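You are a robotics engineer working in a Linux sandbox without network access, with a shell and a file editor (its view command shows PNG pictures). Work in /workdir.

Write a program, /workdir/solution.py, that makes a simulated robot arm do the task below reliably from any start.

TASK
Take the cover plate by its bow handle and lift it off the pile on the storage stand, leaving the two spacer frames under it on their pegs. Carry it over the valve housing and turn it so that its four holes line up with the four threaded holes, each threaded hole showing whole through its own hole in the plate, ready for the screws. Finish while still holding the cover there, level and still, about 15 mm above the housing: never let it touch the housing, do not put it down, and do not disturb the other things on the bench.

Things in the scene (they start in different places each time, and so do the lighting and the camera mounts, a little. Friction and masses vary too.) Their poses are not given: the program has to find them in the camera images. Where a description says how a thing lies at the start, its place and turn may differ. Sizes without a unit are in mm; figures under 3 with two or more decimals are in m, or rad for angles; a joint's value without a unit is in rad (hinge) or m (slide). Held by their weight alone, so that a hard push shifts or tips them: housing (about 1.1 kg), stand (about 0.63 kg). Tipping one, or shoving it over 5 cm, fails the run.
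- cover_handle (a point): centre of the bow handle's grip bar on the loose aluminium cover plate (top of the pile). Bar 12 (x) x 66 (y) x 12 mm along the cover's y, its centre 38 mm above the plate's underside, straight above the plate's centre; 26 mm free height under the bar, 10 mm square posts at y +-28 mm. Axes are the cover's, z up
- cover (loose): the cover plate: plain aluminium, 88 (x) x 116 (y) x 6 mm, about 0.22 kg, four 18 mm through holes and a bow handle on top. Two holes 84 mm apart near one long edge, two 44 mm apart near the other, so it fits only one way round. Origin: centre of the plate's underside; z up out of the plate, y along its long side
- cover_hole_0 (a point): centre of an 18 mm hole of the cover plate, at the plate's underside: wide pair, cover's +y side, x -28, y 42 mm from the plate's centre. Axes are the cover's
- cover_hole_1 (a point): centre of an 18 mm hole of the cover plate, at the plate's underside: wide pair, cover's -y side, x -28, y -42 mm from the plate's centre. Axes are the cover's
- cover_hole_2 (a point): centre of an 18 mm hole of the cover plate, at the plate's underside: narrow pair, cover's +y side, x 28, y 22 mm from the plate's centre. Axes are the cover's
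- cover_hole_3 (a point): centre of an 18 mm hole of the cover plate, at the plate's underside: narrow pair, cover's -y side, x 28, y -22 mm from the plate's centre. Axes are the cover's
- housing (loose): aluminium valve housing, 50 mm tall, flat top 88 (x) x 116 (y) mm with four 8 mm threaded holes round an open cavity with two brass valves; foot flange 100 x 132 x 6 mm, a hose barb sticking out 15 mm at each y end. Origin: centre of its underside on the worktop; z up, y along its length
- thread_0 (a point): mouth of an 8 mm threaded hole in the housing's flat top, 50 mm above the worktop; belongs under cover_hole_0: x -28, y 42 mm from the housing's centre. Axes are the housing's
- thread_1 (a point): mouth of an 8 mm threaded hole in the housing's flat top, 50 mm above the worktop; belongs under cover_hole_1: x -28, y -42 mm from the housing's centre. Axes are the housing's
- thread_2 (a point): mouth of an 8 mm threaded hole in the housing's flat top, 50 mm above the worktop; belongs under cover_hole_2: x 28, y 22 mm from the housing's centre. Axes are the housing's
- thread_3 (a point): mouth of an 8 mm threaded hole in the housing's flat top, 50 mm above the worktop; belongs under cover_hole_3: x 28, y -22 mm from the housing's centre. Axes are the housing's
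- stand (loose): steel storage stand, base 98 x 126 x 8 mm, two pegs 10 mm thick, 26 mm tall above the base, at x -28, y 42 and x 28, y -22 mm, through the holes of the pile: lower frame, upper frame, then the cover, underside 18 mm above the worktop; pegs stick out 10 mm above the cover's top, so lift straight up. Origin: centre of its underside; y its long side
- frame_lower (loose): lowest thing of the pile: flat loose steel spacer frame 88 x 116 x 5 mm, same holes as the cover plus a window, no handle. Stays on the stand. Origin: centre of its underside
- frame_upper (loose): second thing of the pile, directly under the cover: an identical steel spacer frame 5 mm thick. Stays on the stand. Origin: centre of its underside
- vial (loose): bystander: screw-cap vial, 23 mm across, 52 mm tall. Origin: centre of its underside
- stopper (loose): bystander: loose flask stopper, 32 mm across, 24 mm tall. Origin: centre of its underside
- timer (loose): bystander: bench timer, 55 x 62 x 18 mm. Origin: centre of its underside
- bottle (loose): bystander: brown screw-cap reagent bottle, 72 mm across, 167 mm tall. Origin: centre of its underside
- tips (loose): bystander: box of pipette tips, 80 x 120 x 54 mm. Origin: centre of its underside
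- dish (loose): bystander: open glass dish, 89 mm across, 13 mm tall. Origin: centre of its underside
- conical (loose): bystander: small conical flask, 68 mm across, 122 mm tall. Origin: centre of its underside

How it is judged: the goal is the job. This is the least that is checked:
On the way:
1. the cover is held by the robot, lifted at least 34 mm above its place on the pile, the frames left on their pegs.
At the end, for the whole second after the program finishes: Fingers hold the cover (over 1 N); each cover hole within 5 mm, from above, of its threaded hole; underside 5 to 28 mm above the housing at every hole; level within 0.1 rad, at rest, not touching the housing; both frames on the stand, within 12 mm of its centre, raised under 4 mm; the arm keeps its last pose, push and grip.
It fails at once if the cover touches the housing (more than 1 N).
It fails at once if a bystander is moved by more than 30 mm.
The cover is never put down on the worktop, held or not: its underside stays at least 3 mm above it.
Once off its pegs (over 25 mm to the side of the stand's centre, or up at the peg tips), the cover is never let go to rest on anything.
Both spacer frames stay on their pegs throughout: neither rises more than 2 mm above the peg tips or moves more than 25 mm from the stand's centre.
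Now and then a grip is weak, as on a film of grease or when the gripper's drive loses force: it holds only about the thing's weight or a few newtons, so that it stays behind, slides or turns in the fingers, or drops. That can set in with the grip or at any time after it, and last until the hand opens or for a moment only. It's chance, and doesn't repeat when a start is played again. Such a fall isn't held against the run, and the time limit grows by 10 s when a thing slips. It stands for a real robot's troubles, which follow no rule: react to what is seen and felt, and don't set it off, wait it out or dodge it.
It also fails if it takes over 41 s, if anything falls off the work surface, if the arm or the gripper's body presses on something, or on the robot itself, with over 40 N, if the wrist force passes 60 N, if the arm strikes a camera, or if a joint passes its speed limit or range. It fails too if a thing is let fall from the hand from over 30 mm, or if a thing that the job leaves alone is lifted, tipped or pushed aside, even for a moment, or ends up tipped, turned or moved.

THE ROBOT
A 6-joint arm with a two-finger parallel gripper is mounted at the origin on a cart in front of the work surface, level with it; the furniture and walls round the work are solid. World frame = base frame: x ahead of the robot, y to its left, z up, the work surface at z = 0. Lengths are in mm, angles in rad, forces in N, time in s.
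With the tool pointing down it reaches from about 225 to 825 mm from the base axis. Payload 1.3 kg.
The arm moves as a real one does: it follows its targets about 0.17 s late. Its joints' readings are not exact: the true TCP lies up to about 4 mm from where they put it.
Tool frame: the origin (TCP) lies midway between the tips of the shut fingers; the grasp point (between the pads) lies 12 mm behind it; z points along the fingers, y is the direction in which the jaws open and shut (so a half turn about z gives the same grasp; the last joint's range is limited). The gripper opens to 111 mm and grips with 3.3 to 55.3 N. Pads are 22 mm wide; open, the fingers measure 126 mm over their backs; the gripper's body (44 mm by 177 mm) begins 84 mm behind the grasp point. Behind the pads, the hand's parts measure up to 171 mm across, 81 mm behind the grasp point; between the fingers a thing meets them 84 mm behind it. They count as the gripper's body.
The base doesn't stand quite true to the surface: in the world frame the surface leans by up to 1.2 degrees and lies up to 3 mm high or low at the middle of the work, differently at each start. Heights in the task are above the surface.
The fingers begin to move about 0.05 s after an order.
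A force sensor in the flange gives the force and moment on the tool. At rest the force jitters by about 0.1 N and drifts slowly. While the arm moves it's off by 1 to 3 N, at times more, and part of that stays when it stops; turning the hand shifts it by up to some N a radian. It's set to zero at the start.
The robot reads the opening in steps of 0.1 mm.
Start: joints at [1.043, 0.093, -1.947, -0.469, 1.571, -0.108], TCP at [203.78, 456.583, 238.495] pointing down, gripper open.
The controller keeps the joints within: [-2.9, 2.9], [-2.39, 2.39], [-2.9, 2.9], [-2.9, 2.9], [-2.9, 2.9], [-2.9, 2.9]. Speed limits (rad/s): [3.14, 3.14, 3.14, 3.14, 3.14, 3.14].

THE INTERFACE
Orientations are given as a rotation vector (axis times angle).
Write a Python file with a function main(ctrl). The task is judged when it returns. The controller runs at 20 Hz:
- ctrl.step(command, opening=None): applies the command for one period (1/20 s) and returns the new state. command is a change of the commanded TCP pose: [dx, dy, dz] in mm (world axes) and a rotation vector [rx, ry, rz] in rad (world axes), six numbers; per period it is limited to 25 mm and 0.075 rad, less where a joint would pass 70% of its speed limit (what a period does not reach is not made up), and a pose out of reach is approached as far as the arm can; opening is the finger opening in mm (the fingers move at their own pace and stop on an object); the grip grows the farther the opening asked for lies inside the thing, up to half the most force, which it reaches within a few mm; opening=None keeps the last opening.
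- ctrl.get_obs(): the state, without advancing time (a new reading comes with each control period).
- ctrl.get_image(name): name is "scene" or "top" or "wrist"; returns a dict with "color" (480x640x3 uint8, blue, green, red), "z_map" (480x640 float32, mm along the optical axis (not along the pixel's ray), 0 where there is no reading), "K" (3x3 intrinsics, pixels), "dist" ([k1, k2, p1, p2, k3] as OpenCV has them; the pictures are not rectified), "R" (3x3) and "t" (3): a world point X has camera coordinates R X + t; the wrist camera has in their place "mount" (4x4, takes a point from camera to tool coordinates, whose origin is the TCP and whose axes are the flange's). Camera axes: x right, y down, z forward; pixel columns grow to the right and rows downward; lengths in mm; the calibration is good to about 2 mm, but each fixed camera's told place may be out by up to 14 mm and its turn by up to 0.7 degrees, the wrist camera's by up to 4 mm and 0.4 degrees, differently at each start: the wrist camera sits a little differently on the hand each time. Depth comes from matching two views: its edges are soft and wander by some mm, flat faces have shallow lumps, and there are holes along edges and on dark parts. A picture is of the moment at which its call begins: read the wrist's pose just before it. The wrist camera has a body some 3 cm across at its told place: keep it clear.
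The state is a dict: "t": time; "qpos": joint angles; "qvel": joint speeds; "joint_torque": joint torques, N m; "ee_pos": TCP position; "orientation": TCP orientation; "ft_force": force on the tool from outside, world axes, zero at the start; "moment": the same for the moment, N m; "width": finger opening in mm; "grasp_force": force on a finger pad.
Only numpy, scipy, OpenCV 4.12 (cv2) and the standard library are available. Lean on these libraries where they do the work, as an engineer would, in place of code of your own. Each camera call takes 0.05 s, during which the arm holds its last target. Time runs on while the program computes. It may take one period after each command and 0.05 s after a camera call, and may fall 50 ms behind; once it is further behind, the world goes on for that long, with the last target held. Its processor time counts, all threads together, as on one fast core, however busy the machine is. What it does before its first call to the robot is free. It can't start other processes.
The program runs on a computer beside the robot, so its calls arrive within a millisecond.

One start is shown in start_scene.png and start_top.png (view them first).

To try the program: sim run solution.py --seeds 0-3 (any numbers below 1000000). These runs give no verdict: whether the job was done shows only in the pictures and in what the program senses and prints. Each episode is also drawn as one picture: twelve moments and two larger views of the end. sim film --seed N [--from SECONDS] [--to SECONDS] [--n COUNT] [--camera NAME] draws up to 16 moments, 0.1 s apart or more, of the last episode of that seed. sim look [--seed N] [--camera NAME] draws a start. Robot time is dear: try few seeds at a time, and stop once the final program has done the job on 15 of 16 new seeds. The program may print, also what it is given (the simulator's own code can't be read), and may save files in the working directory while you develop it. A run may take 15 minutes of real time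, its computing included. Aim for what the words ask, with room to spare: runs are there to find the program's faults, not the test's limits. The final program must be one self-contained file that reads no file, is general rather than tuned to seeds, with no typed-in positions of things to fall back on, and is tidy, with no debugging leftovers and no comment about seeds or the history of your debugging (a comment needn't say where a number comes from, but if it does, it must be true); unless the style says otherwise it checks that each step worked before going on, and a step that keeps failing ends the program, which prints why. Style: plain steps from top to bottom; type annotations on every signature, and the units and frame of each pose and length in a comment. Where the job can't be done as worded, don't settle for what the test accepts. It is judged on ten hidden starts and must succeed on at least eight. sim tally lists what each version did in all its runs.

View /workdir/start_scene.png

View /workdir/start_top.png

```bash
cd /workdir; ls -la; sim --help; nproc; python3 -c "import scipy,cv2,numpy;print(scipy.__version__,cv2.__version__,numpy.__version__)"
```

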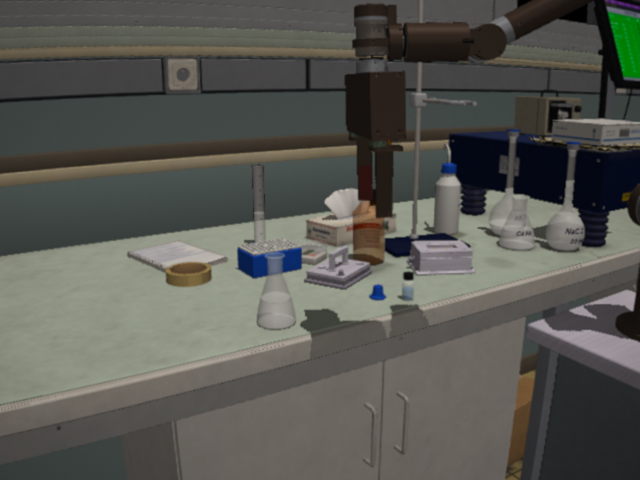

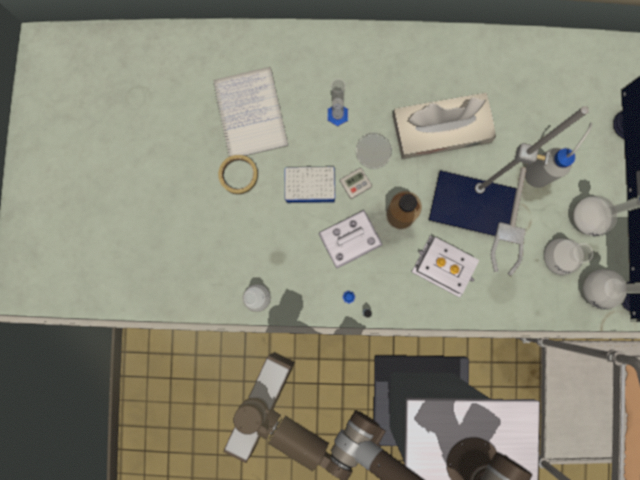

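```text
total 716
drwxr-xr-x  3 agent agent   4096 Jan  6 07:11 .
drwxr-xr-x 23 root  root    4096 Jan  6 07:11 ..
drwxr-xr-x  2 agent agent   4096 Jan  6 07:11 pics
-rw-r--r--  1 agent agent 318023 Jan  1  1970 start_scene.png
-rw-r--r--  1 agent agent 397970 Jan  1  1970 start_top.png
usage: sim [-h] {run,look,film,tally} ...

positional arguments:
  {run,look,film,tally}

options:
  -h, --help            show this help message and exit
4
1.16.1 4.12.0 2.3.5
```

```bash
cd /workdir; sim run --help; sim look --help; sim film --help; for s in 1 2 3 4 5 6; do sim look --seed $s --camera top; done; ls pics
```

```text
usage: sim run [-h] [--seeds SEEDS] [--film] program

positional arguments:
  program

options:
  -h, --help     show this help message and exit
  --seeds SEEDS
  --film
usage: sim look [-h] [--seed SEED] [--camera CAMERA]

options:
  -h, --help       show this help message and exit
  --seed SEED
  --camera CAMERA
usage: sim film [-h] [--seed SEED] [--from START] [--to STOP] [--n N]
                [--camera CAMERA]

options:
  -h, --help       show this help message and exit
  --seed SEED
  --from START
  --to STOP
  --n N
  --camera CAMERA
picture: /workdir/pics/look_1.png
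picture: /workdir/pics/look_2.png
picture: /workdir/pics/look_3.png
picture: /workdir/pics/look_4.png
picture: /workdir/pics/look_5.png
picture: /workdir/pics/look_6.png
look_1.png
look_2.png
look_3.png
look_4.png
look_5.png
look_6.png
```

```bash
cd /workdir; python3 -c "
import cv2,numpy as np
ims=[cv2.imread(f'pics/look_{i}.png') for i in range(1,7)]
print(ims[0].shape)
cv2.imwrite('m.png',np.vstack([np.hstack(ims[i:i+2]) for i in (0,2,4)]))"
```

View /workdir/m.png

```text
(480, 640, 3)
```

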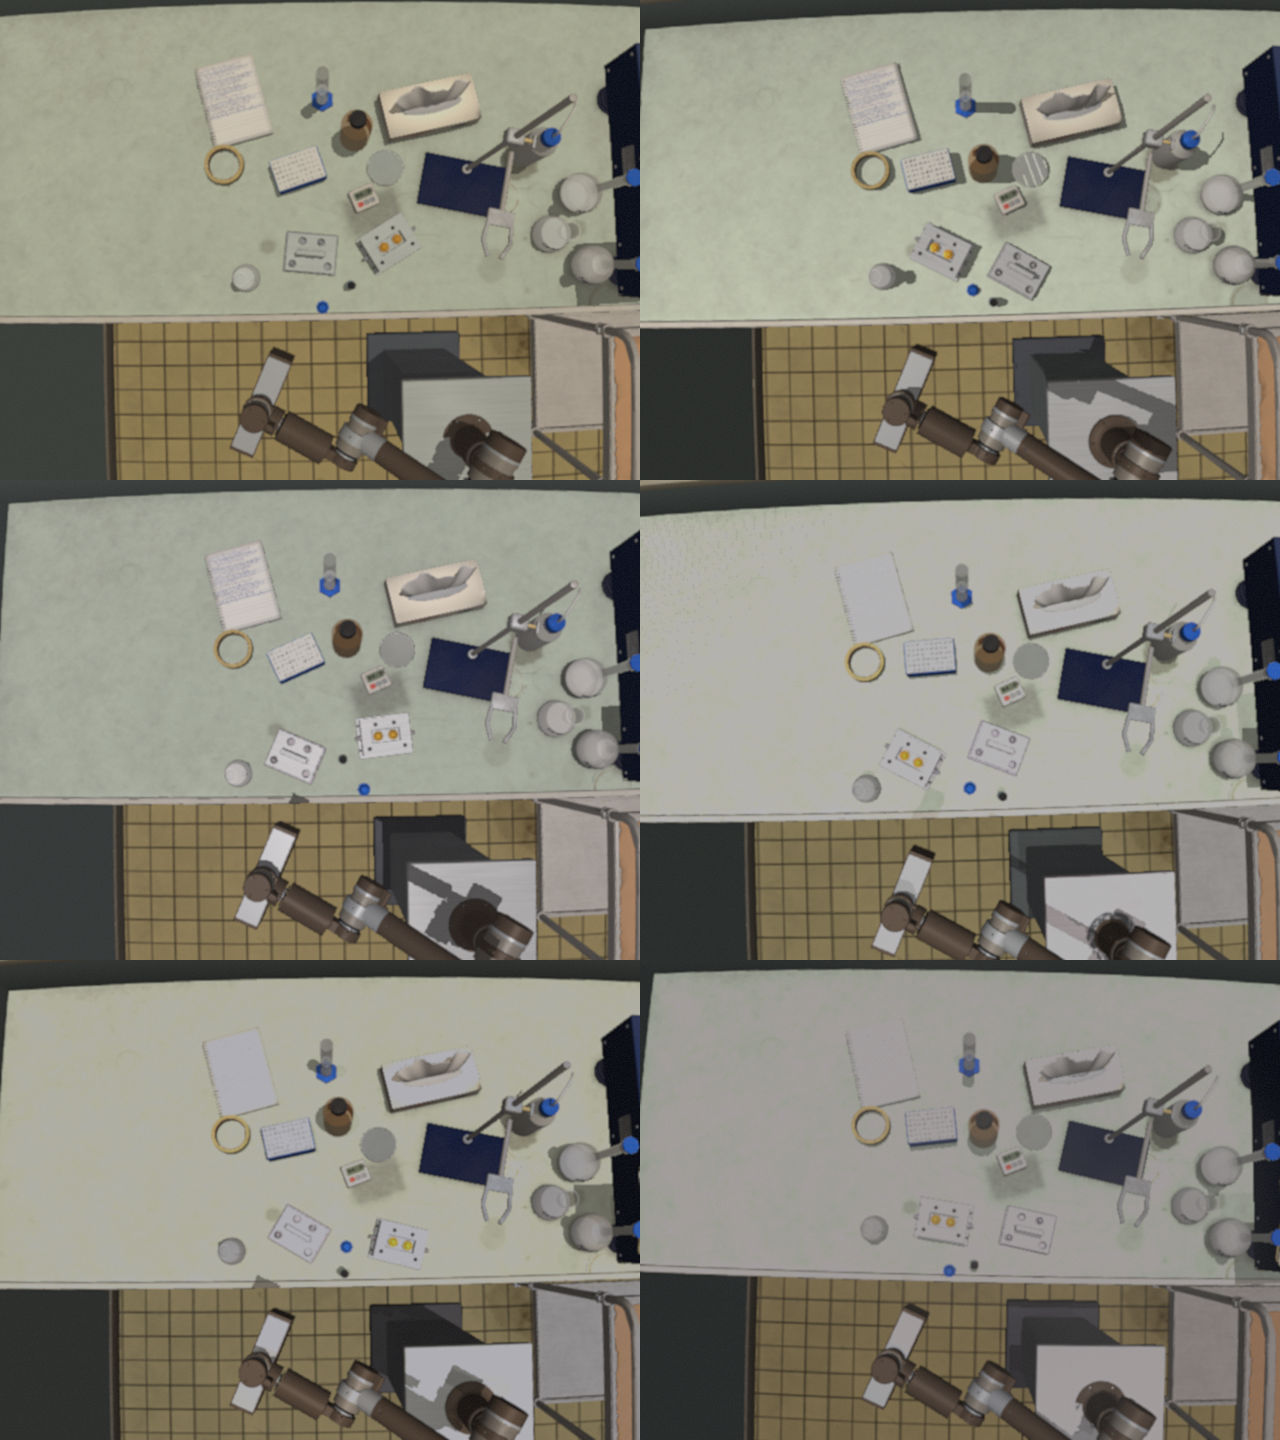

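```bash
cd /workdir; mkdir -p d; cat > probe0.py <<'E'
import pickle, numpy as np, time
def main(ctrl):
    o=ctrl.get_obs(); print(o)
    D={'obs':o}
    for n in ('top','scene','wrist'):
        D[n]=ctrl.get_image(n)
        print(n,{k:np.round(v,4).tolist() for k,v in D[n].items() if k not in('color','z_map')})
    pickle.dump(D,open(f'/workdir/d/p0_{int(time.time()*1000)}.pkl','wb'))
E
sim run probe0.py --seeds 4; ls d
```

```text
seed 4: ran (1.45 s)
  peaks (forces smoothed over 0.04 s; joint_speed as a share of its limit): {'wrist_N': 0.51, 'joint_speed': 0.01}
  printed:
    {'t': 0.0, 'qpos': array([ 1.04770187,  0.10435892, -1.94825146, -0.45901221,  1.57613475,
           -0.10760333]), 'qvel': array([ 0.00087993, -0.01200319,  0.02680002, -0.03414799,  0.00612947,
           -0.00012894]), 'joint_torque': array([-1.04865303e-01, -1.06465864e+01,  1.15435427e+01, -1.85942824e+00,
           -1.38872661e-02, -7.29520422e-03]), 'ee_pos': array([199.5967225 , 456.00065657, 230.70100898]), 'orientation': array([ 2.62707652,  1.71226337, -0.03566639]), 'ft_force': array([0., 0., 0.]), 'moment': array([ 0.00139509, -0.00260928,  0.01221017]), 'grasp_force': 0.0, 'width': 111.10000000000001}
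    top {'K': [[567.7675, 0.0, 324.8716], [0.0, 567.7675, 230.8314], [0.0, 0.0, 1.0]], 'dist': [-0.1149, 0.0, 0.0, 0.0, 0.0], 'R': [[-0.038, -0.9992, 0.0087], [-0.9966, 0.0373, -0.0734], [0.073, -0.0115, -0.9973]], 't': [364.3616, 529.8964, 1331.8586]}
    scene {'K': [[581.6084, 0.0, 319.3316], [0.0, 581.6084, 238.3149], [0.0, 0.0, 1.0]], 'dist': [-0.1532, 0.0, 0.0, 0.0, 0.0], 'R': [[-0.5215, -0.853, 0.0188], [-0.262, 0.1392, -0.955], [0.812, -0.503, -0.2961]], 't': [577.6877, 146.6961, 944.7322]}
    wrist {'K': [[424.8051, 0.0, 324.6313], [0.0, 424.8051, 238.4776], [0.0, 0.0, 1.0]], 'dist': [-0.076, 0.0, 0.0, 0.0, 0.0], 'mount': [[-0.0003, -0.9666, -0.2564, 72.3064], [1.0, -0.0002, -0.0005, -21.4399], [0.0004, -0.2564, 0.9666, -165.3902], [0.0, 0.0, 0.0, 1.0]]}
1 run
p0_1799219632861.pkl
```

```bash
cd /workdir; cat > v.py <<'E'
import pickle,glob,cv2,numpy as np
D=pickle.load(open(sorted(glob.glob('d/p0*'))[-1],'rb'))
def cloud(im,R,t):
    h,w=im['z_map'].shape
    u,v=np.meshgrid(np.arange(w),np.arange(h))
    n=cv2.undistortPoints(np.stack([u,v],-1).reshape(-1,1,2).astype(float),np.array(im['K']),np.array(im['dist'])).reshape(h,w,2)
    P=np.dstack([n,np.ones((h,w))])*im['z_map'][...,None]
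    return (P-t)@R
im=D['top'];P=cloud(im,np.array(im['R']),np.array(im['t']))
z=cv2.applyColorMap(np.clip((P[...,2]+15)*3,0,255).astype('u1'),cv2.COLORMAP_TURBO);z[im['z_map']==0]=0
a=np.hstack([im['color'][130:350,180:540],z[130:350,180:540]])
a=cv2.resize(a,None,fx=2,fy=2,interpolation=cv2.INTER_NEAREST)
b=np.hstack([D['wrist']['color'],D['scene']['color'],np.zeros((480,160,3),'u1')])
cv2.imwrite('m.png',np.vstack([a,b]))
for p in [(272,280),(358,267),(500,235),(226,308),(350,170),(585,110),(530,150),(600,250),(565,250)]:print(p,P[p[1],p[0]])
E
python3 v.py
```

View /workdir/m.png

```text
(272, 280) [431.53524941 472.69229204  27.31388474]
(358, 267) [454.21731909 271.20234341  51.51023516]
(500, 235) [499.26296219  31.8971103  354.05819559]
(226, 308) [372.47497086 575.00791681  75.2237059 ]
(350, 170) [664.77193658 285.81662697 143.1157204 ]
(585, 110) [ 832.54625717 -337.24855223  -19.22489012]
(530, 150) [ 702.03694651 -126.60071705  120.39008933]
(600, 250) [ 471.39144145 -340.2119288    -5.50872891]
(565, 250) [ 472.76891868 -199.61759234  104.11847206]
```

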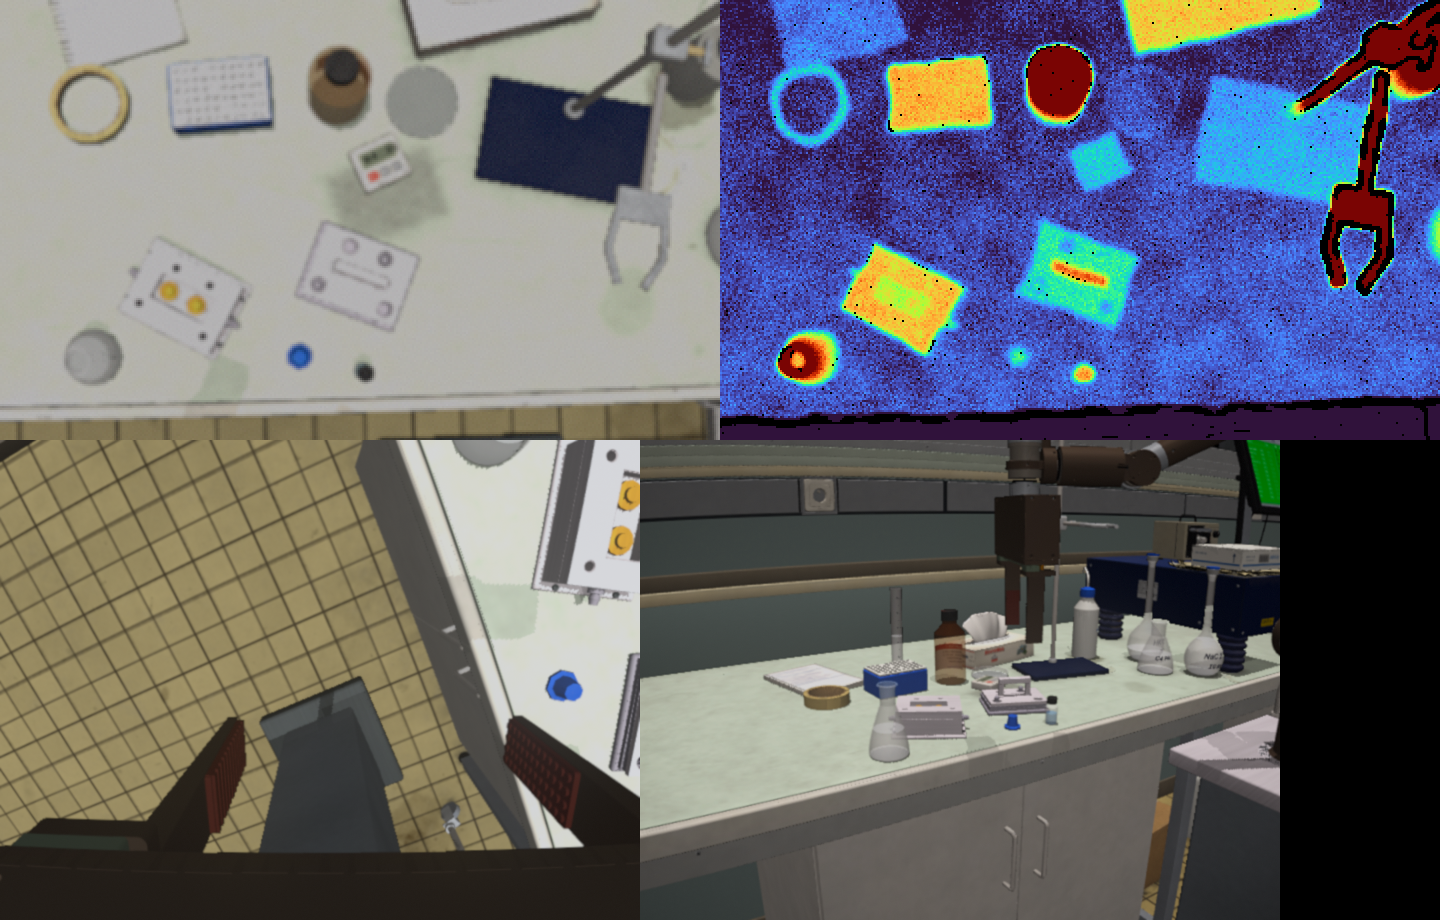

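```bash
cd /workdir; cat > probe1.py <<'E'
import pickle, numpy as np, time, cv2
from scipy.spatial.transform import Rotation as Rot
from scipy import ndimage
def cloud(im,R,t):
    h,w=im['z_map'].shape
    u,v=np.meshgrid(np.arange(w),np.arange(h))
    n=cv2.undistortPoints(np.stack([u,v],-1).reshape(-1,1,2).astype(float),np.array(im['K']),np.array(im['dist'])).reshape(h,w,2)
    P=np.dstack([n,np.ones((h,w))])*im['z_map'][...,None]
    return (P-t)@R
def coarse(im):
    P=cloud(im,np.array(im['R']),np.array(im['t']));ok=im['z_map']>0
    Q=P[ok];Q=Q[(Q[:,0]>250)&(Q[:,0]<850)&(Q[:,1]>-200)&(Q[:,1]<800)]
    c=np.array([0,0,0.]);A=np.c_[Q[:,:2],np.ones(len(Q))]
    for tol in (30,15,8,5,5):
        m=abs(Q[:,2]-A@c)<tol;c=np.linalg.lstsq(A[m],Q[m,2],rcond=None)[0]
    h=Q[:,2]-A@c
    i=((Q[:,0]-250)/3).astype(int);j=((Q[:,1]+200)/3).astype(int)
    H=np.full((201,335),-1e3,'f4');np.maximum.at(H,(i,j),h)
    idx=ndimage.distance_transform_edt(H<-999,return_distances=False,return_indices=True);H=np.clip(H[tuple(idx)],0,80)
    g=np.arange(-30,31)*3.;X,Y=np.meshgrid(g,g,indexing='ij');out=[]
    for kind in (0,1):
        best=(1e9,)
        for a in np.radians(np.arange(-90,90,5)):
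            x=X*np.cos(a)+Y*np.sin(a);y=-X*np.sin(a)+Y*np.cos(a)
            T=((abs(x)<44)&(abs(y)<58))*(24. if kind==0 else 50.)
            if kind==0:T[(abs(x)<6)&(abs(y)<33)]=58
            else:T[(abs(x)<15)&(abs(y)<30)]=36
            M=((abs(x)<56)&(abs(y)<70)).astype('f4')
            S=cv2.matchTemplate(H,T.astype('f4'),cv2.TM_SQDIFF,mask=M)/M.sum()
            k=np.unravel_index(S.argmin(),S.shape)
            if S[k]<best[0]:best=(S[k],250+(k[0]+30.5)*3,-200+(k[1]+30.5)*3,a)
        out.append(best)
    print(c,out);return out
def main(ctrl):
    D={};L=[]
    def snap(n,cam='wrist'):
        o=ctrl.get_obs();D[n]=dict(ctrl.get_image(cam),obs=o)
    snap('top','top');cov,hou=coarse(D['top'])
    o=ctrl.get_obs();st=[o['ee_pos'].copy(),Rot.from_rotvec(o['orientation'])]
    def go(p,a,T,op=None,wait=8):
        R=Rot.from_euler('z',a+np.pi/2)*Rot.from_euler('x',np.pi)
        d=np.r_[np.array(p)-st[0],(R*st[1].inv()).as_rotvec()];n=int(T*20)
        s=np.linspace(0,1,n+1);s=s**3*(10-15*s+6*s*s)
        for k in np.diff(s):L.append(ctrl.step(d*k,op))
        for k in range(wait):L.append(ctrl.step(np.zeros(6),op))
        st[:]=[np.array(p,float),R];o=L[-1]
        print(round(o['t'],2),np.round(o['ee_pos']-p,2),np.round((Rot.from_rotvec(o['orientation'])*R.inv()).as_rotvec(),4),np.round(o['ft_force'],2),o['width'],o['grasp_force'],np.round(o['qpos'],2))
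    go([hou[1],hou[2],190],hou[3],1.6);snap('h190')
    go([hou[1],hou[2],110],hou[3],.8);snap('h110');snap('scene','scene')
    go([hou[1],hou[2],150],hou[3],.6,wait=0)
    go([cov[1],cov[2],150],cov[3],1.2);snap('c150')
    go([cov[1],cov[2],90],cov[3],.8);snap('c90')
    D['log']=L
    pickle.dump(D,open(f'/workdir/d/p1_{int(time.time()*1000)}.pkl','wb'))
E
python3 -c "
import probe1,pickle,glob
probe1.coarse(pickle.load(open(glob.glob('d/p0*')[0],'rb'))['top'])"
```

```text
[-0.01467498 -0.0024575  -0.55022816] [(np.float32(49.02747), np.float64(455.5), np.float64(266.5), np.float64(-0.3490658503988659)), (np.float32(100.95037), np.float64(434.5), np.float64(476.5), np.float64(-0.5235987755982988))]
```

```bash
cd /workdir; sim run probe1.py --seeds 4; cat > v.py <<'E'
import pickle,glob,cv2,numpy as np,sys
from scipy.spatial.transform import Rotation as Rot
from probe1 import cloud
D=pickle.load(open(sorted(glob.glob('d/p1*'))[-1],'rb'))
rows=[]
for n in ('h190','h110','c150','c90'):
    im=D[n];o=im['obs'];T=np.eye(4);T[:3,:3]=Rot.from_rotvec(o['orientation']).as_matrix();T[:3,3]=o['ee_pos']
    W=np.linalg.inv(T@np.array(im['mount']));P=cloud(im,W[:3,:3],W[:3,3])
    z=cv2.applyColorMap(np.clip((P[...,2]+15)*3,0,255).astype('u1'),cv2.COLORMAP_TURBO);z[im['z_map']==0]=0
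    rows.append(np.hstack([im['color'],z]))
cv2.imwrite('m.png',np.vstack(rows))
E
python3 v.py
```

View /workdir/m.png

```text
seed 4: ran (9.3 s, 1.1 s of it while the program computed)
  peaks (forces smoothed over 0.04 s; joint_speed as a share of its limit): {'wrist_N': 1.78, 'joint_speed': 0.24}
  printed:
    [-0.01467498 -0.0024575  -0.55022816] [(np.float32(49.02747), np.float64(455.5), np.float64(266.5), np.float64(-0.3490658503988659)), (np.float32(100.95037), np.float64(434.5), np.float64(476.5), np.float64(-0.5235987755982988))]
    3.15 [0.8  3.42 7.66] [ 0.0165 -0.0163  0.0021] [-0.08  0.42  0.22] 111.10000000000001 0.0 [ 0.75  0.46 -1.59 -0.5   1.57 -0.3 ]
    4.4 [4.58 0.5  8.18] [ 0.0153 -0.0185 -0.0045] [0.04 0.22 0.49] 111.10000000000001 0.0 [ 0.74  0.57 -1.69 -0.71  1.57 -0.3 ]
    5.1 [ 4.03  0.22 -1.12] [ 0.014  -0.0161 -0.0045] [ 0.13  1.01 -0.34] 111.10000000000001 0.0 [ 0.74  0.52 -1.65 -0.63  1.57 -0.3 ]
    6.7 [ 5.25 -1.22  7.86] [ 0.0159 -0.016  -0.007 ] [ 0.55 -0.24  0.05] 111.10000000000001 0.0 [ 0.42  0.28 -2.01 -0.74  1.58 -0.8 ]
    7.95 [4.07 0.79 7.99] [ 0.018  -0.0155 -0.0034] [ 0.46  0.58 -0.09] 111.10000000000001 0.0 [ 0.42  0.4  -2.08 -0.93  1.58 -0.8 ]
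seed 4 drawn, picture: /workdir/pics/film_2_4.png
1 run
```

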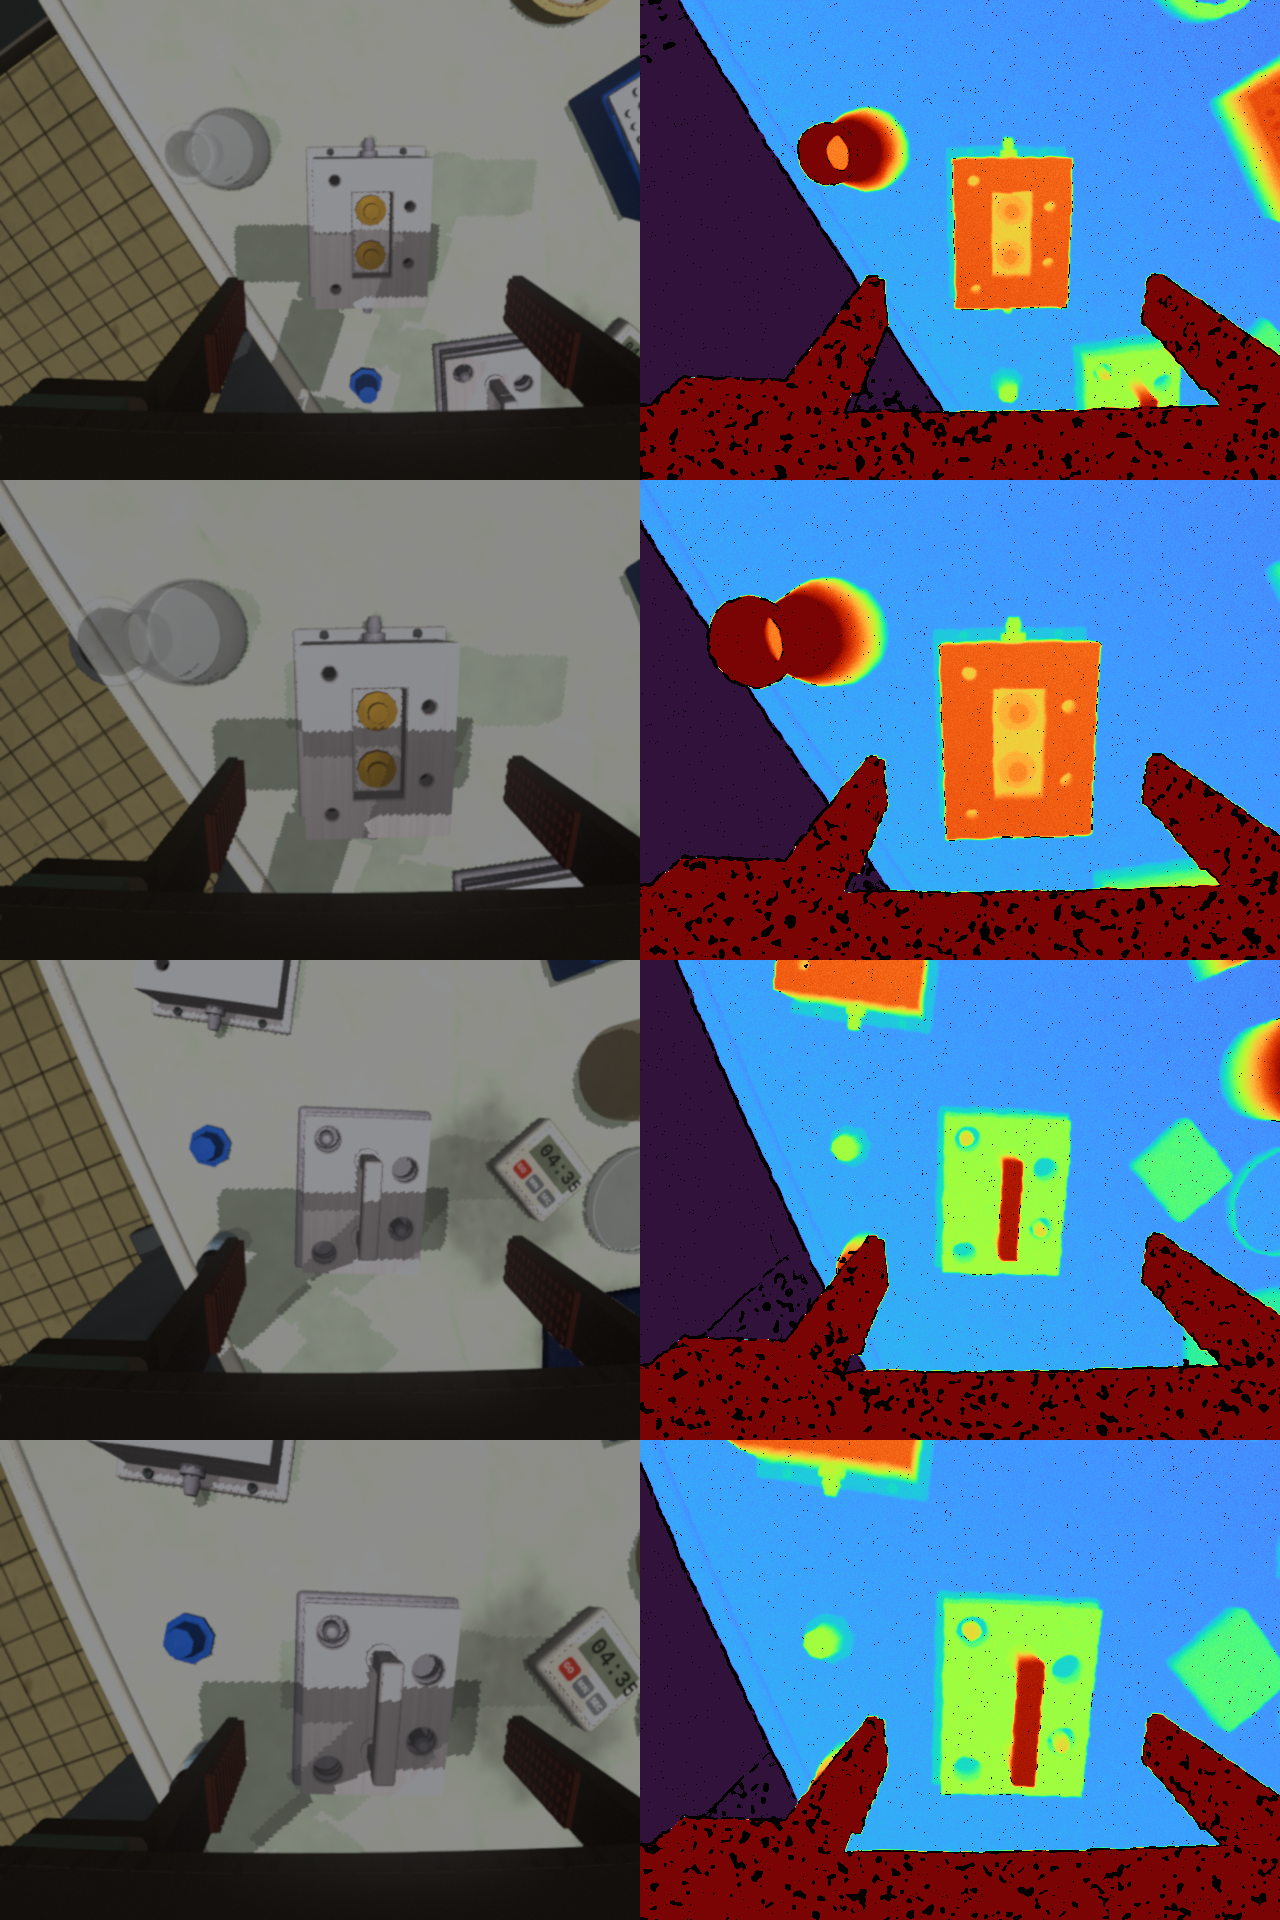

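```bash
cd /workdir; python3 -c "
import pickle,glob,numpy as np
np.set_printoptions(precision=3,suppress=True,linewidth=200)
from scipy.spatial.transform import Rotation as Rot
D=pickle.load(open(sorted(glob.glob('d/p1*'))[-1],'rb'))
print(D['top']['obs'])
for o in D['log'][::2]:print(round(o['t'],2),o['ee_pos'],Rot.from_rotvec(o['orientation']).as_matrix()[:,2],o['ft_force'],o['qpos'])
"
```

```text
{'t': 0.0, 'qpos': array([ 1.048,  0.104, -1.948, -0.459,  1.576, -0.108]), 'qvel': array([ 0.001, -0.012,  0.027, -0.034,  0.006, -0.   ]), 'joint_torque': array([ -0.105, -10.647,  11.544,  -1.859,  -0.014,  -0.007]), 'ee_pos': array([199.597, 456.001, 230.701]), 'orientation': array([ 2.627,  1.712, -0.036]), 'ft_force': array([0., 0., 0.]), 'moment': array([ 0.001, -0.003,  0.012]), 'grasp_force': 0.0, 'width': 111.10000000000001}
1.2 [199.665 456.207 230.977] [-0.016 -0.016 -1.   ] [ 0.521  0.118 -0.214] [ 1.048  0.104 -1.948 -0.459  1.576 -0.108]
1.3 [199.669 456.233 231.007] [-0.016 -0.016 -1.   ] [0.365 0.39  0.492] [ 1.048  0.104 -1.948 -0.459  1.576 -0.108]
1.4 [199.993 456.368 231.211] [-0.015 -0.016 -1.   ] [-0.067  0.434 -0.548] [ 1.047  0.104 -1.947 -0.459  1.576 -0.108]
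1.5 [204.712 457.183 233.833] [-0.009 -0.009 -1.   ] [ 0.028  0.    -1.067] [ 1.041  0.104 -1.943 -0.465  1.574 -0.113]
1.6 [213.375 458.382 236.359] [-0.002 -0.    -1.   ] [-0.903  0.105  0.566] [ 1.028  0.109 -1.935 -0.472  1.573 -0.121]
1.7 [226.455 459.101 234.71 ] [-0.     0.002 -1.   ] [-0.845 -0.192 -0.413] [ 1.007  0.125 -1.924 -0.479  1.572 -0.135]
1.8 [244.326 460.521 231.736] [ 0.002  0.003 -1.   ] [-0.184 -0.355  0.064] [ 0.98   0.149 -1.906 -0.488  1.571 -0.153]
1.9 [266.201 462.33  227.85 ] [ 0.004  0.004 -1.   ] [-0.24   0.541  0.495] [ 0.948  0.181 -1.881 -0.496  1.57  -0.174]
2.0 [290.972 464.422 223.458] [ 0.005  0.005 -1.   ] [-0.38 -0.15  0.82] [ 0.913  0.219 -1.849 -0.504  1.57  -0.197]
2.1 [317.546 466.623 218.77 ] [ 0.007  0.007 -1.   ] [-0.695 -0.316  0.556] [ 0.879  0.26  -1.811 -0.51   1.569 -0.219]
2.2 [344.347 468.744 213.986] [ 0.009  0.008 -1.   ] [-0.134  0.511  0.308] [ 0.845  0.303 -1.769 -0.513  1.569 -0.24 ]
2.3 [369.797 470.637 209.401] [ 0.011  0.009 -1.   ] [-0.2    0.518 -0.437] [ 0.816  0.345 -1.726 -0.514  1.569 -0.257]
2.4 [392.99  472.077 205.512] [ 0.015  0.01  -1.   ] [ 0.244  0.04  -1.126] [ 0.79   0.382 -1.684 -0.514  1.567 -0.272]
2.5 [412.998 472.764 202.596] [ 0.019  0.012 -1.   ] [ 0.337 -0.246 -0.467] [ 0.769  0.414 -1.649 -0.514  1.566 -0.283]
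2.6 [428.825 471.508 200.136] [ 0.02   0.012 -1.   ] [-0.762  0.508 -0.235] [ 0.75   0.437 -1.621 -0.51   1.566 -0.29 ]
2.7 [436.986 472.019 198.437] [ 0.02   0.012 -1.   ] [ 0.297 -0.046 -0.46 ] [ 0.742  0.452 -1.603 -0.507  1.566 -0.295]
2.8 [437.487 475.838 197.859] [ 0.017  0.016 -1.   ] [-0.009 -0.019  0.168] [ 0.744  0.459 -1.594 -0.505  1.571 -0.297]
2.9 [437.485 477.332 197.733] [ 0.018  0.015 -1.   ] [0.135 0.184 0.309] [ 0.746  0.461 -1.59  -0.504  1.57  -0.298]
3.0 [436.782 478.434 197.722] [ 0.018  0.015 -1.   ] [-0.055  0.096 -0.33 ] [ 0.748  0.462 -1.589 -0.503  1.57  -0.298]
3.1 [435.866 479.378 197.683] [ 0.017  0.015 -1.   ] [-0.055 -0.066 -0.061] [ 0.75   0.462 -1.588 -0.503  1.57  -0.298]
3.25 [436.656 478.664 197.606] [ 0.018  0.015 -1.   ] [ 0.033  0.636 -0.335] [ 0.749  0.462 -1.588 -0.503  1.57  -0.298]
3.35 [437.766 477.643 197.462] [ 0.018  0.014 -1.   ] [0.16  1.08  0.454] [ 0.747  0.463 -1.588 -0.503  1.568 -0.298]
3.45 [438.716 477.455 196.231] [ 0.019  0.014 -1.   ] [ 0.517 -0.275  0.084] [ 0.746  0.465 -1.588 -0.506  1.568 -0.298]
3.55 [441.207 479.09  192.863] [ 0.026  0.02  -0.999] [-0.024  0.344  1.288] [ 0.745  0.473 -1.593 -0.528  1.568 -0.298]
3.65 [440.601 478.32  178.416] [ 0.022  0.017 -1.   ] [-0.488  0.854 -1.143] [ 0.745  0.489 -1.613 -0.559  1.568 -0.298]
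3.75 [440.592 478.155 161.58 ] [ 0.021  0.016 -1.   ] [0.166 0.49  0.742] [ 0.744  0.511 -1.634 -0.601  1.568 -0.298]
3.85 [440.374 477.89  144.366] [ 0.02   0.015 -1.   ] [-0.274  0.332  0.194] [ 0.744  0.534 -1.654 -0.642  1.568 -0.298]
3.95 [440.106 477.584 130.608] [ 0.019  0.014 -1.   ] [-0.731  0.273 -0.503] [ 0.744  0.553 -1.669 -0.675  1.568 -0.298]
4.05 [439.736 477.364 122.631] [ 0.018  0.014 -1.   ] [-0.024  0.233 -0.742] [ 0.744  0.565 -1.679 -0.696  1.569 -0.298]
4.15 [439.533 477.277 119.681] [ 0.019  0.015 -1.   ] [-0.233 -0.02   0.083] [ 0.744  0.569 -1.683 -0.705  1.569 -0.298]
4.25 [439.37  477.231 118.825] [ 0.019  0.015 -1.   ] [0.152 0.256 0.301] [ 0.744  0.569 -1.685 -0.708  1.569 -0.298]
4.35 [439.181 477.041 118.336] [ 0.019  0.015 -1.   ] [-0.114  0.109  0.087] [ 0.744  0.57  -1.686 -0.709  1.569 -0.298]
4.55 [438.899 476.856 117.832] [ 0.018  0.015 -1.   ] [0.175 0.428 0.208] [ 0.744  0.57  -1.687 -0.71   1.57  -0.298]
4.65 [438.88  476.825 117.785] [ 0.018  0.015 -1.   ] [0.058 0.572 0.227] [ 0.744  0.57  -1.687 -0.71   1.57  -0.298]
4.75 [438.567 476.564 117.596] [ 0.017  0.014 -1.   ] [0.556 0.506 0.892] [ 0.744  0.57  -1.687 -0.708  1.57  -0.298]
4.85 [435.309 473.491 116.386] [ 0.004  0.002 -1.   ] [ 0.024  0.198 -1.008] [ 0.744  0.566 -1.688 -0.687  1.569 -0.298]
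4.95 [436.369 474.684 128.563] [ 0.007  0.006 -1.   ] [-0.605  0.71  -0.543] [ 0.744  0.55  -1.675 -0.663  1.57  -0.298]
5.05 [438.231 476.477 143.739] [ 0.015  0.013 -1.   ] [ 0.25   0.983 -0.394] [ 0.744  0.531 -1.659 -0.638  1.57  -0.298]
5.15 [438.639 476.779 152.381] [ 0.017  0.015 -1.   ] [-0.116  1.229 -0.004] [ 0.744  0.519 -1.65  -0.62   1.57  -0.298]
5.25 [438.402 476.596 155.479] [ 0.017  0.014 -1.   ] [ 0.236  0.387 -0.344] [ 0.744  0.514 -1.647 -0.612  1.57  -0.299]
5.35 [438.045 476.493 157.194] [ 0.015  0.018 -1.   ] [-0.754  0.541 -1.057] [ 0.743  0.511 -1.647 -0.61   1.574 -0.303]
5.45 [440.044 470.897 160.359] [ 0.019  0.02  -1.   ] [-0.225  0.85  -0.556] [ 0.735  0.5   -1.657 -0.614  1.573 -0.318]
5.55 [440.975 456.351 159.096] [ 0.017  0.018 -1.   ] [-0.175  1.286 -0.585] [ 0.717  0.482 -1.689 -0.626  1.573 -0.347]
5.65 [443.621 435.066 159.194] [ 0.018  0.017 -1.   ] [ 0.273  1.59  -0.175] [ 0.688  0.455 -1.734 -0.643  1.573 -0.393]
5.75 [447.018 407.763 159.539] [ 0.018  0.017 -1.   ] [0.689 0.993 0.429] [ 0.65   0.422 -1.788 -0.664  1.574 -0.454]
5.85 [450.66  376.823 159.793] [ 0.018  0.018 -1.   ] [-1.022  0.197 -0.411] [ 0.603  0.386 -1.844 -0.685  1.575 -0.524]
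5.95 [454.37  345.133 160.016] [ 0.019  0.016 -1.   ] [-0.306 -0.214 -0.755] [ 0.554  0.352 -1.897 -0.703  1.574 -0.598]
6.05 [458.936 313.912 160.146] [ 0.024  0.007 -1.   ] [ 1.014 -0.222 -0.613] [ 0.505  0.323 -1.941 -0.718  1.565 -0.668]
6.15 [463.539 287.054 160.217] [ 0.025  0.005 -1.   ] [ 1.657 -2.195 -1.172] [ 0.459  0.301 -1.973 -0.728  1.564 -0.724]
6.25 [463.219 274.212 160.197] [ 0.022  0.011 -1.   ] [-0.443  0.147 -0.012] [ 0.434  0.287 -1.994 -0.734  1.571 -0.764]
6.35 [463.869 265.885 159.919] [ 0.022  0.011 -1.   ] [-0.239 -0.731 -0.082] [ 0.42   0.28  -2.005 -0.738  1.572 -0.784]
6.45 [462.    265.435 158.912] [ 0.018  0.015 -1.   ] [ 0.476  0.107 -0.337] [ 0.418  0.278 -2.011 -0.74   1.577 -0.793]
6.55 [461.28  265.15  158.283] [ 0.017  0.015 -1.   ] [ 0.492 -0.104 -0.038] [ 0.418  0.277 -2.013 -0.741  1.577 -0.796]
6.65 [460.884 265.19  157.939] [ 0.016  0.015 -1.   ] [ 0.5   -0.072  0.359] [ 0.418  0.277 -2.014 -0.742  1.578 -0.797]
6.8 [460.597 265.353 157.743] [ 0.016  0.016 -1.   ] [0.575 0.12  0.256] [ 0.418  0.277 -2.014 -0.742  1.579 -0.797]
6.9 [460.54  265.433 157.696] [ 0.016  0.017 -1.   ] [ 1.002 -0.04   0.049] [ 0.418  0.277 -2.015 -0.743  1.58  -0.797]
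7.0 [460.378 266.123 157.639] [ 0.019  0.019 -1.   ] [ 0.584 -0.381 -0.16 ] [ 0.419  0.277 -2.017 -0.749  1.58  -0.797]
7.1 [461.121 267.058 155.404] [ 0.025  0.022 -0.999] [ 0.267 -0.336  1.13 ] [ 0.42   0.283 -2.023 -0.767  1.58  -0.797]
7.2 [460.056 267.243 144.423] [ 0.021  0.02  -1.   ] [-0.034 -0.253  0.107] [ 0.421  0.302 -2.036 -0.795  1.581 -0.797]
7.3 [459.928 267.352 131.775] [ 0.02  0.02 -1.  ] [ 1.249 -0.247  0.738] [ 0.421  0.326 -2.051 -0.833  1.581 -0.797]
7.4 [459.665 267.246 118.919] [ 0.018  0.019 -1.   ] [ 0.186 -0.208  0.108] [ 0.421  0.352 -2.065 -0.871  1.581 -0.797]
7.5 [459.484 267.156 108.759] [ 0.018  0.018 -1.   ] [-0.258 -0.109  0.101] [ 0.421  0.373 -2.076 -0.902  1.58  -0.797]
7.6 [459.452 267.127 102.415] [ 0.017  0.018 -1.   ] [0.455 0.121 0.111] [ 0.421  0.387 -2.081 -0.92   1.58  -0.797]
7.7 [459.611 267.212  99.742] [ 0.017  0.018 -1.   ] [ 0.475 -0.033  0.031] [ 0.421  0.393 -2.083 -0.928  1.58  -0.797]
7.8 [459.669 267.258  98.684] [ 0.016  0.018 -1.   ] [0.604 0.157 0.064] [ 0.421  0.396 -2.084 -0.931  1.581 -0.797]
7.9 [459.608 267.293  98.161] [ 0.016  0.018 -1.   ] [ 0.781  0.372 -0.08 ] [ 0.421  0.397 -2.084 -0.932  1.581 -0.797]
```

```bash
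cd /workdir; cat > v2.py <<'E'
import pickle,glob,cv2,numpy as np,sys
from probe1 import cloud
D=pickle.load(open(sorted(glob.glob('d/p1*'))[-1],'rb'))
im=D['h190'];W=np.linalg.inv(np.array(im['mount']));P=cloud(im,W[:3,:3],W[:3,3])
m=(im['z_map']>0)&(P[...,2]<15)&(P[...,2]>-100);Q=P[m];C=im['color'][m]
S=6
def pl(a,b,ra,rb):
    I=np.full((int((rb[1]-rb[0])*S),int((ra[1]-ra[0])*S),3),255,'u1')
    for g in range(-100,101,10):
        cv2.line(I,(int((g-ra[0])*S),0),(int((g-ra[0])*S),2000),(220,220,220) if g else (0,200,0))
        cv2.line(I,(0,int((g-rb[0])*S)),(2000,int((g-rb[0])*S)),(220,220,220) if g else (0,200,0))
    u=((Q[:,a]-ra[0])*S).astype(int);v=((Q[:,b]-rb[0])*S).astype(int);k=(u>=0)&(v>=0)&(u<I.shape[1])&(v<I.shape[0])
    I[v[k],u[k]]=np.clip(C[k]*3.,0,255);return I
cv2.imwrite('m.png',np.vstack([np.hstack([pl(1,2,(-90,90),(-100,15)),pl(0,2,(-30,30),(-100,15))]),np.hstack([pl(1,0,(-90,90),(-30,30)),pl(0,0,(-30,30),(-30,30))])]))
E
python3 v2.py
```

View /workdir/m.png

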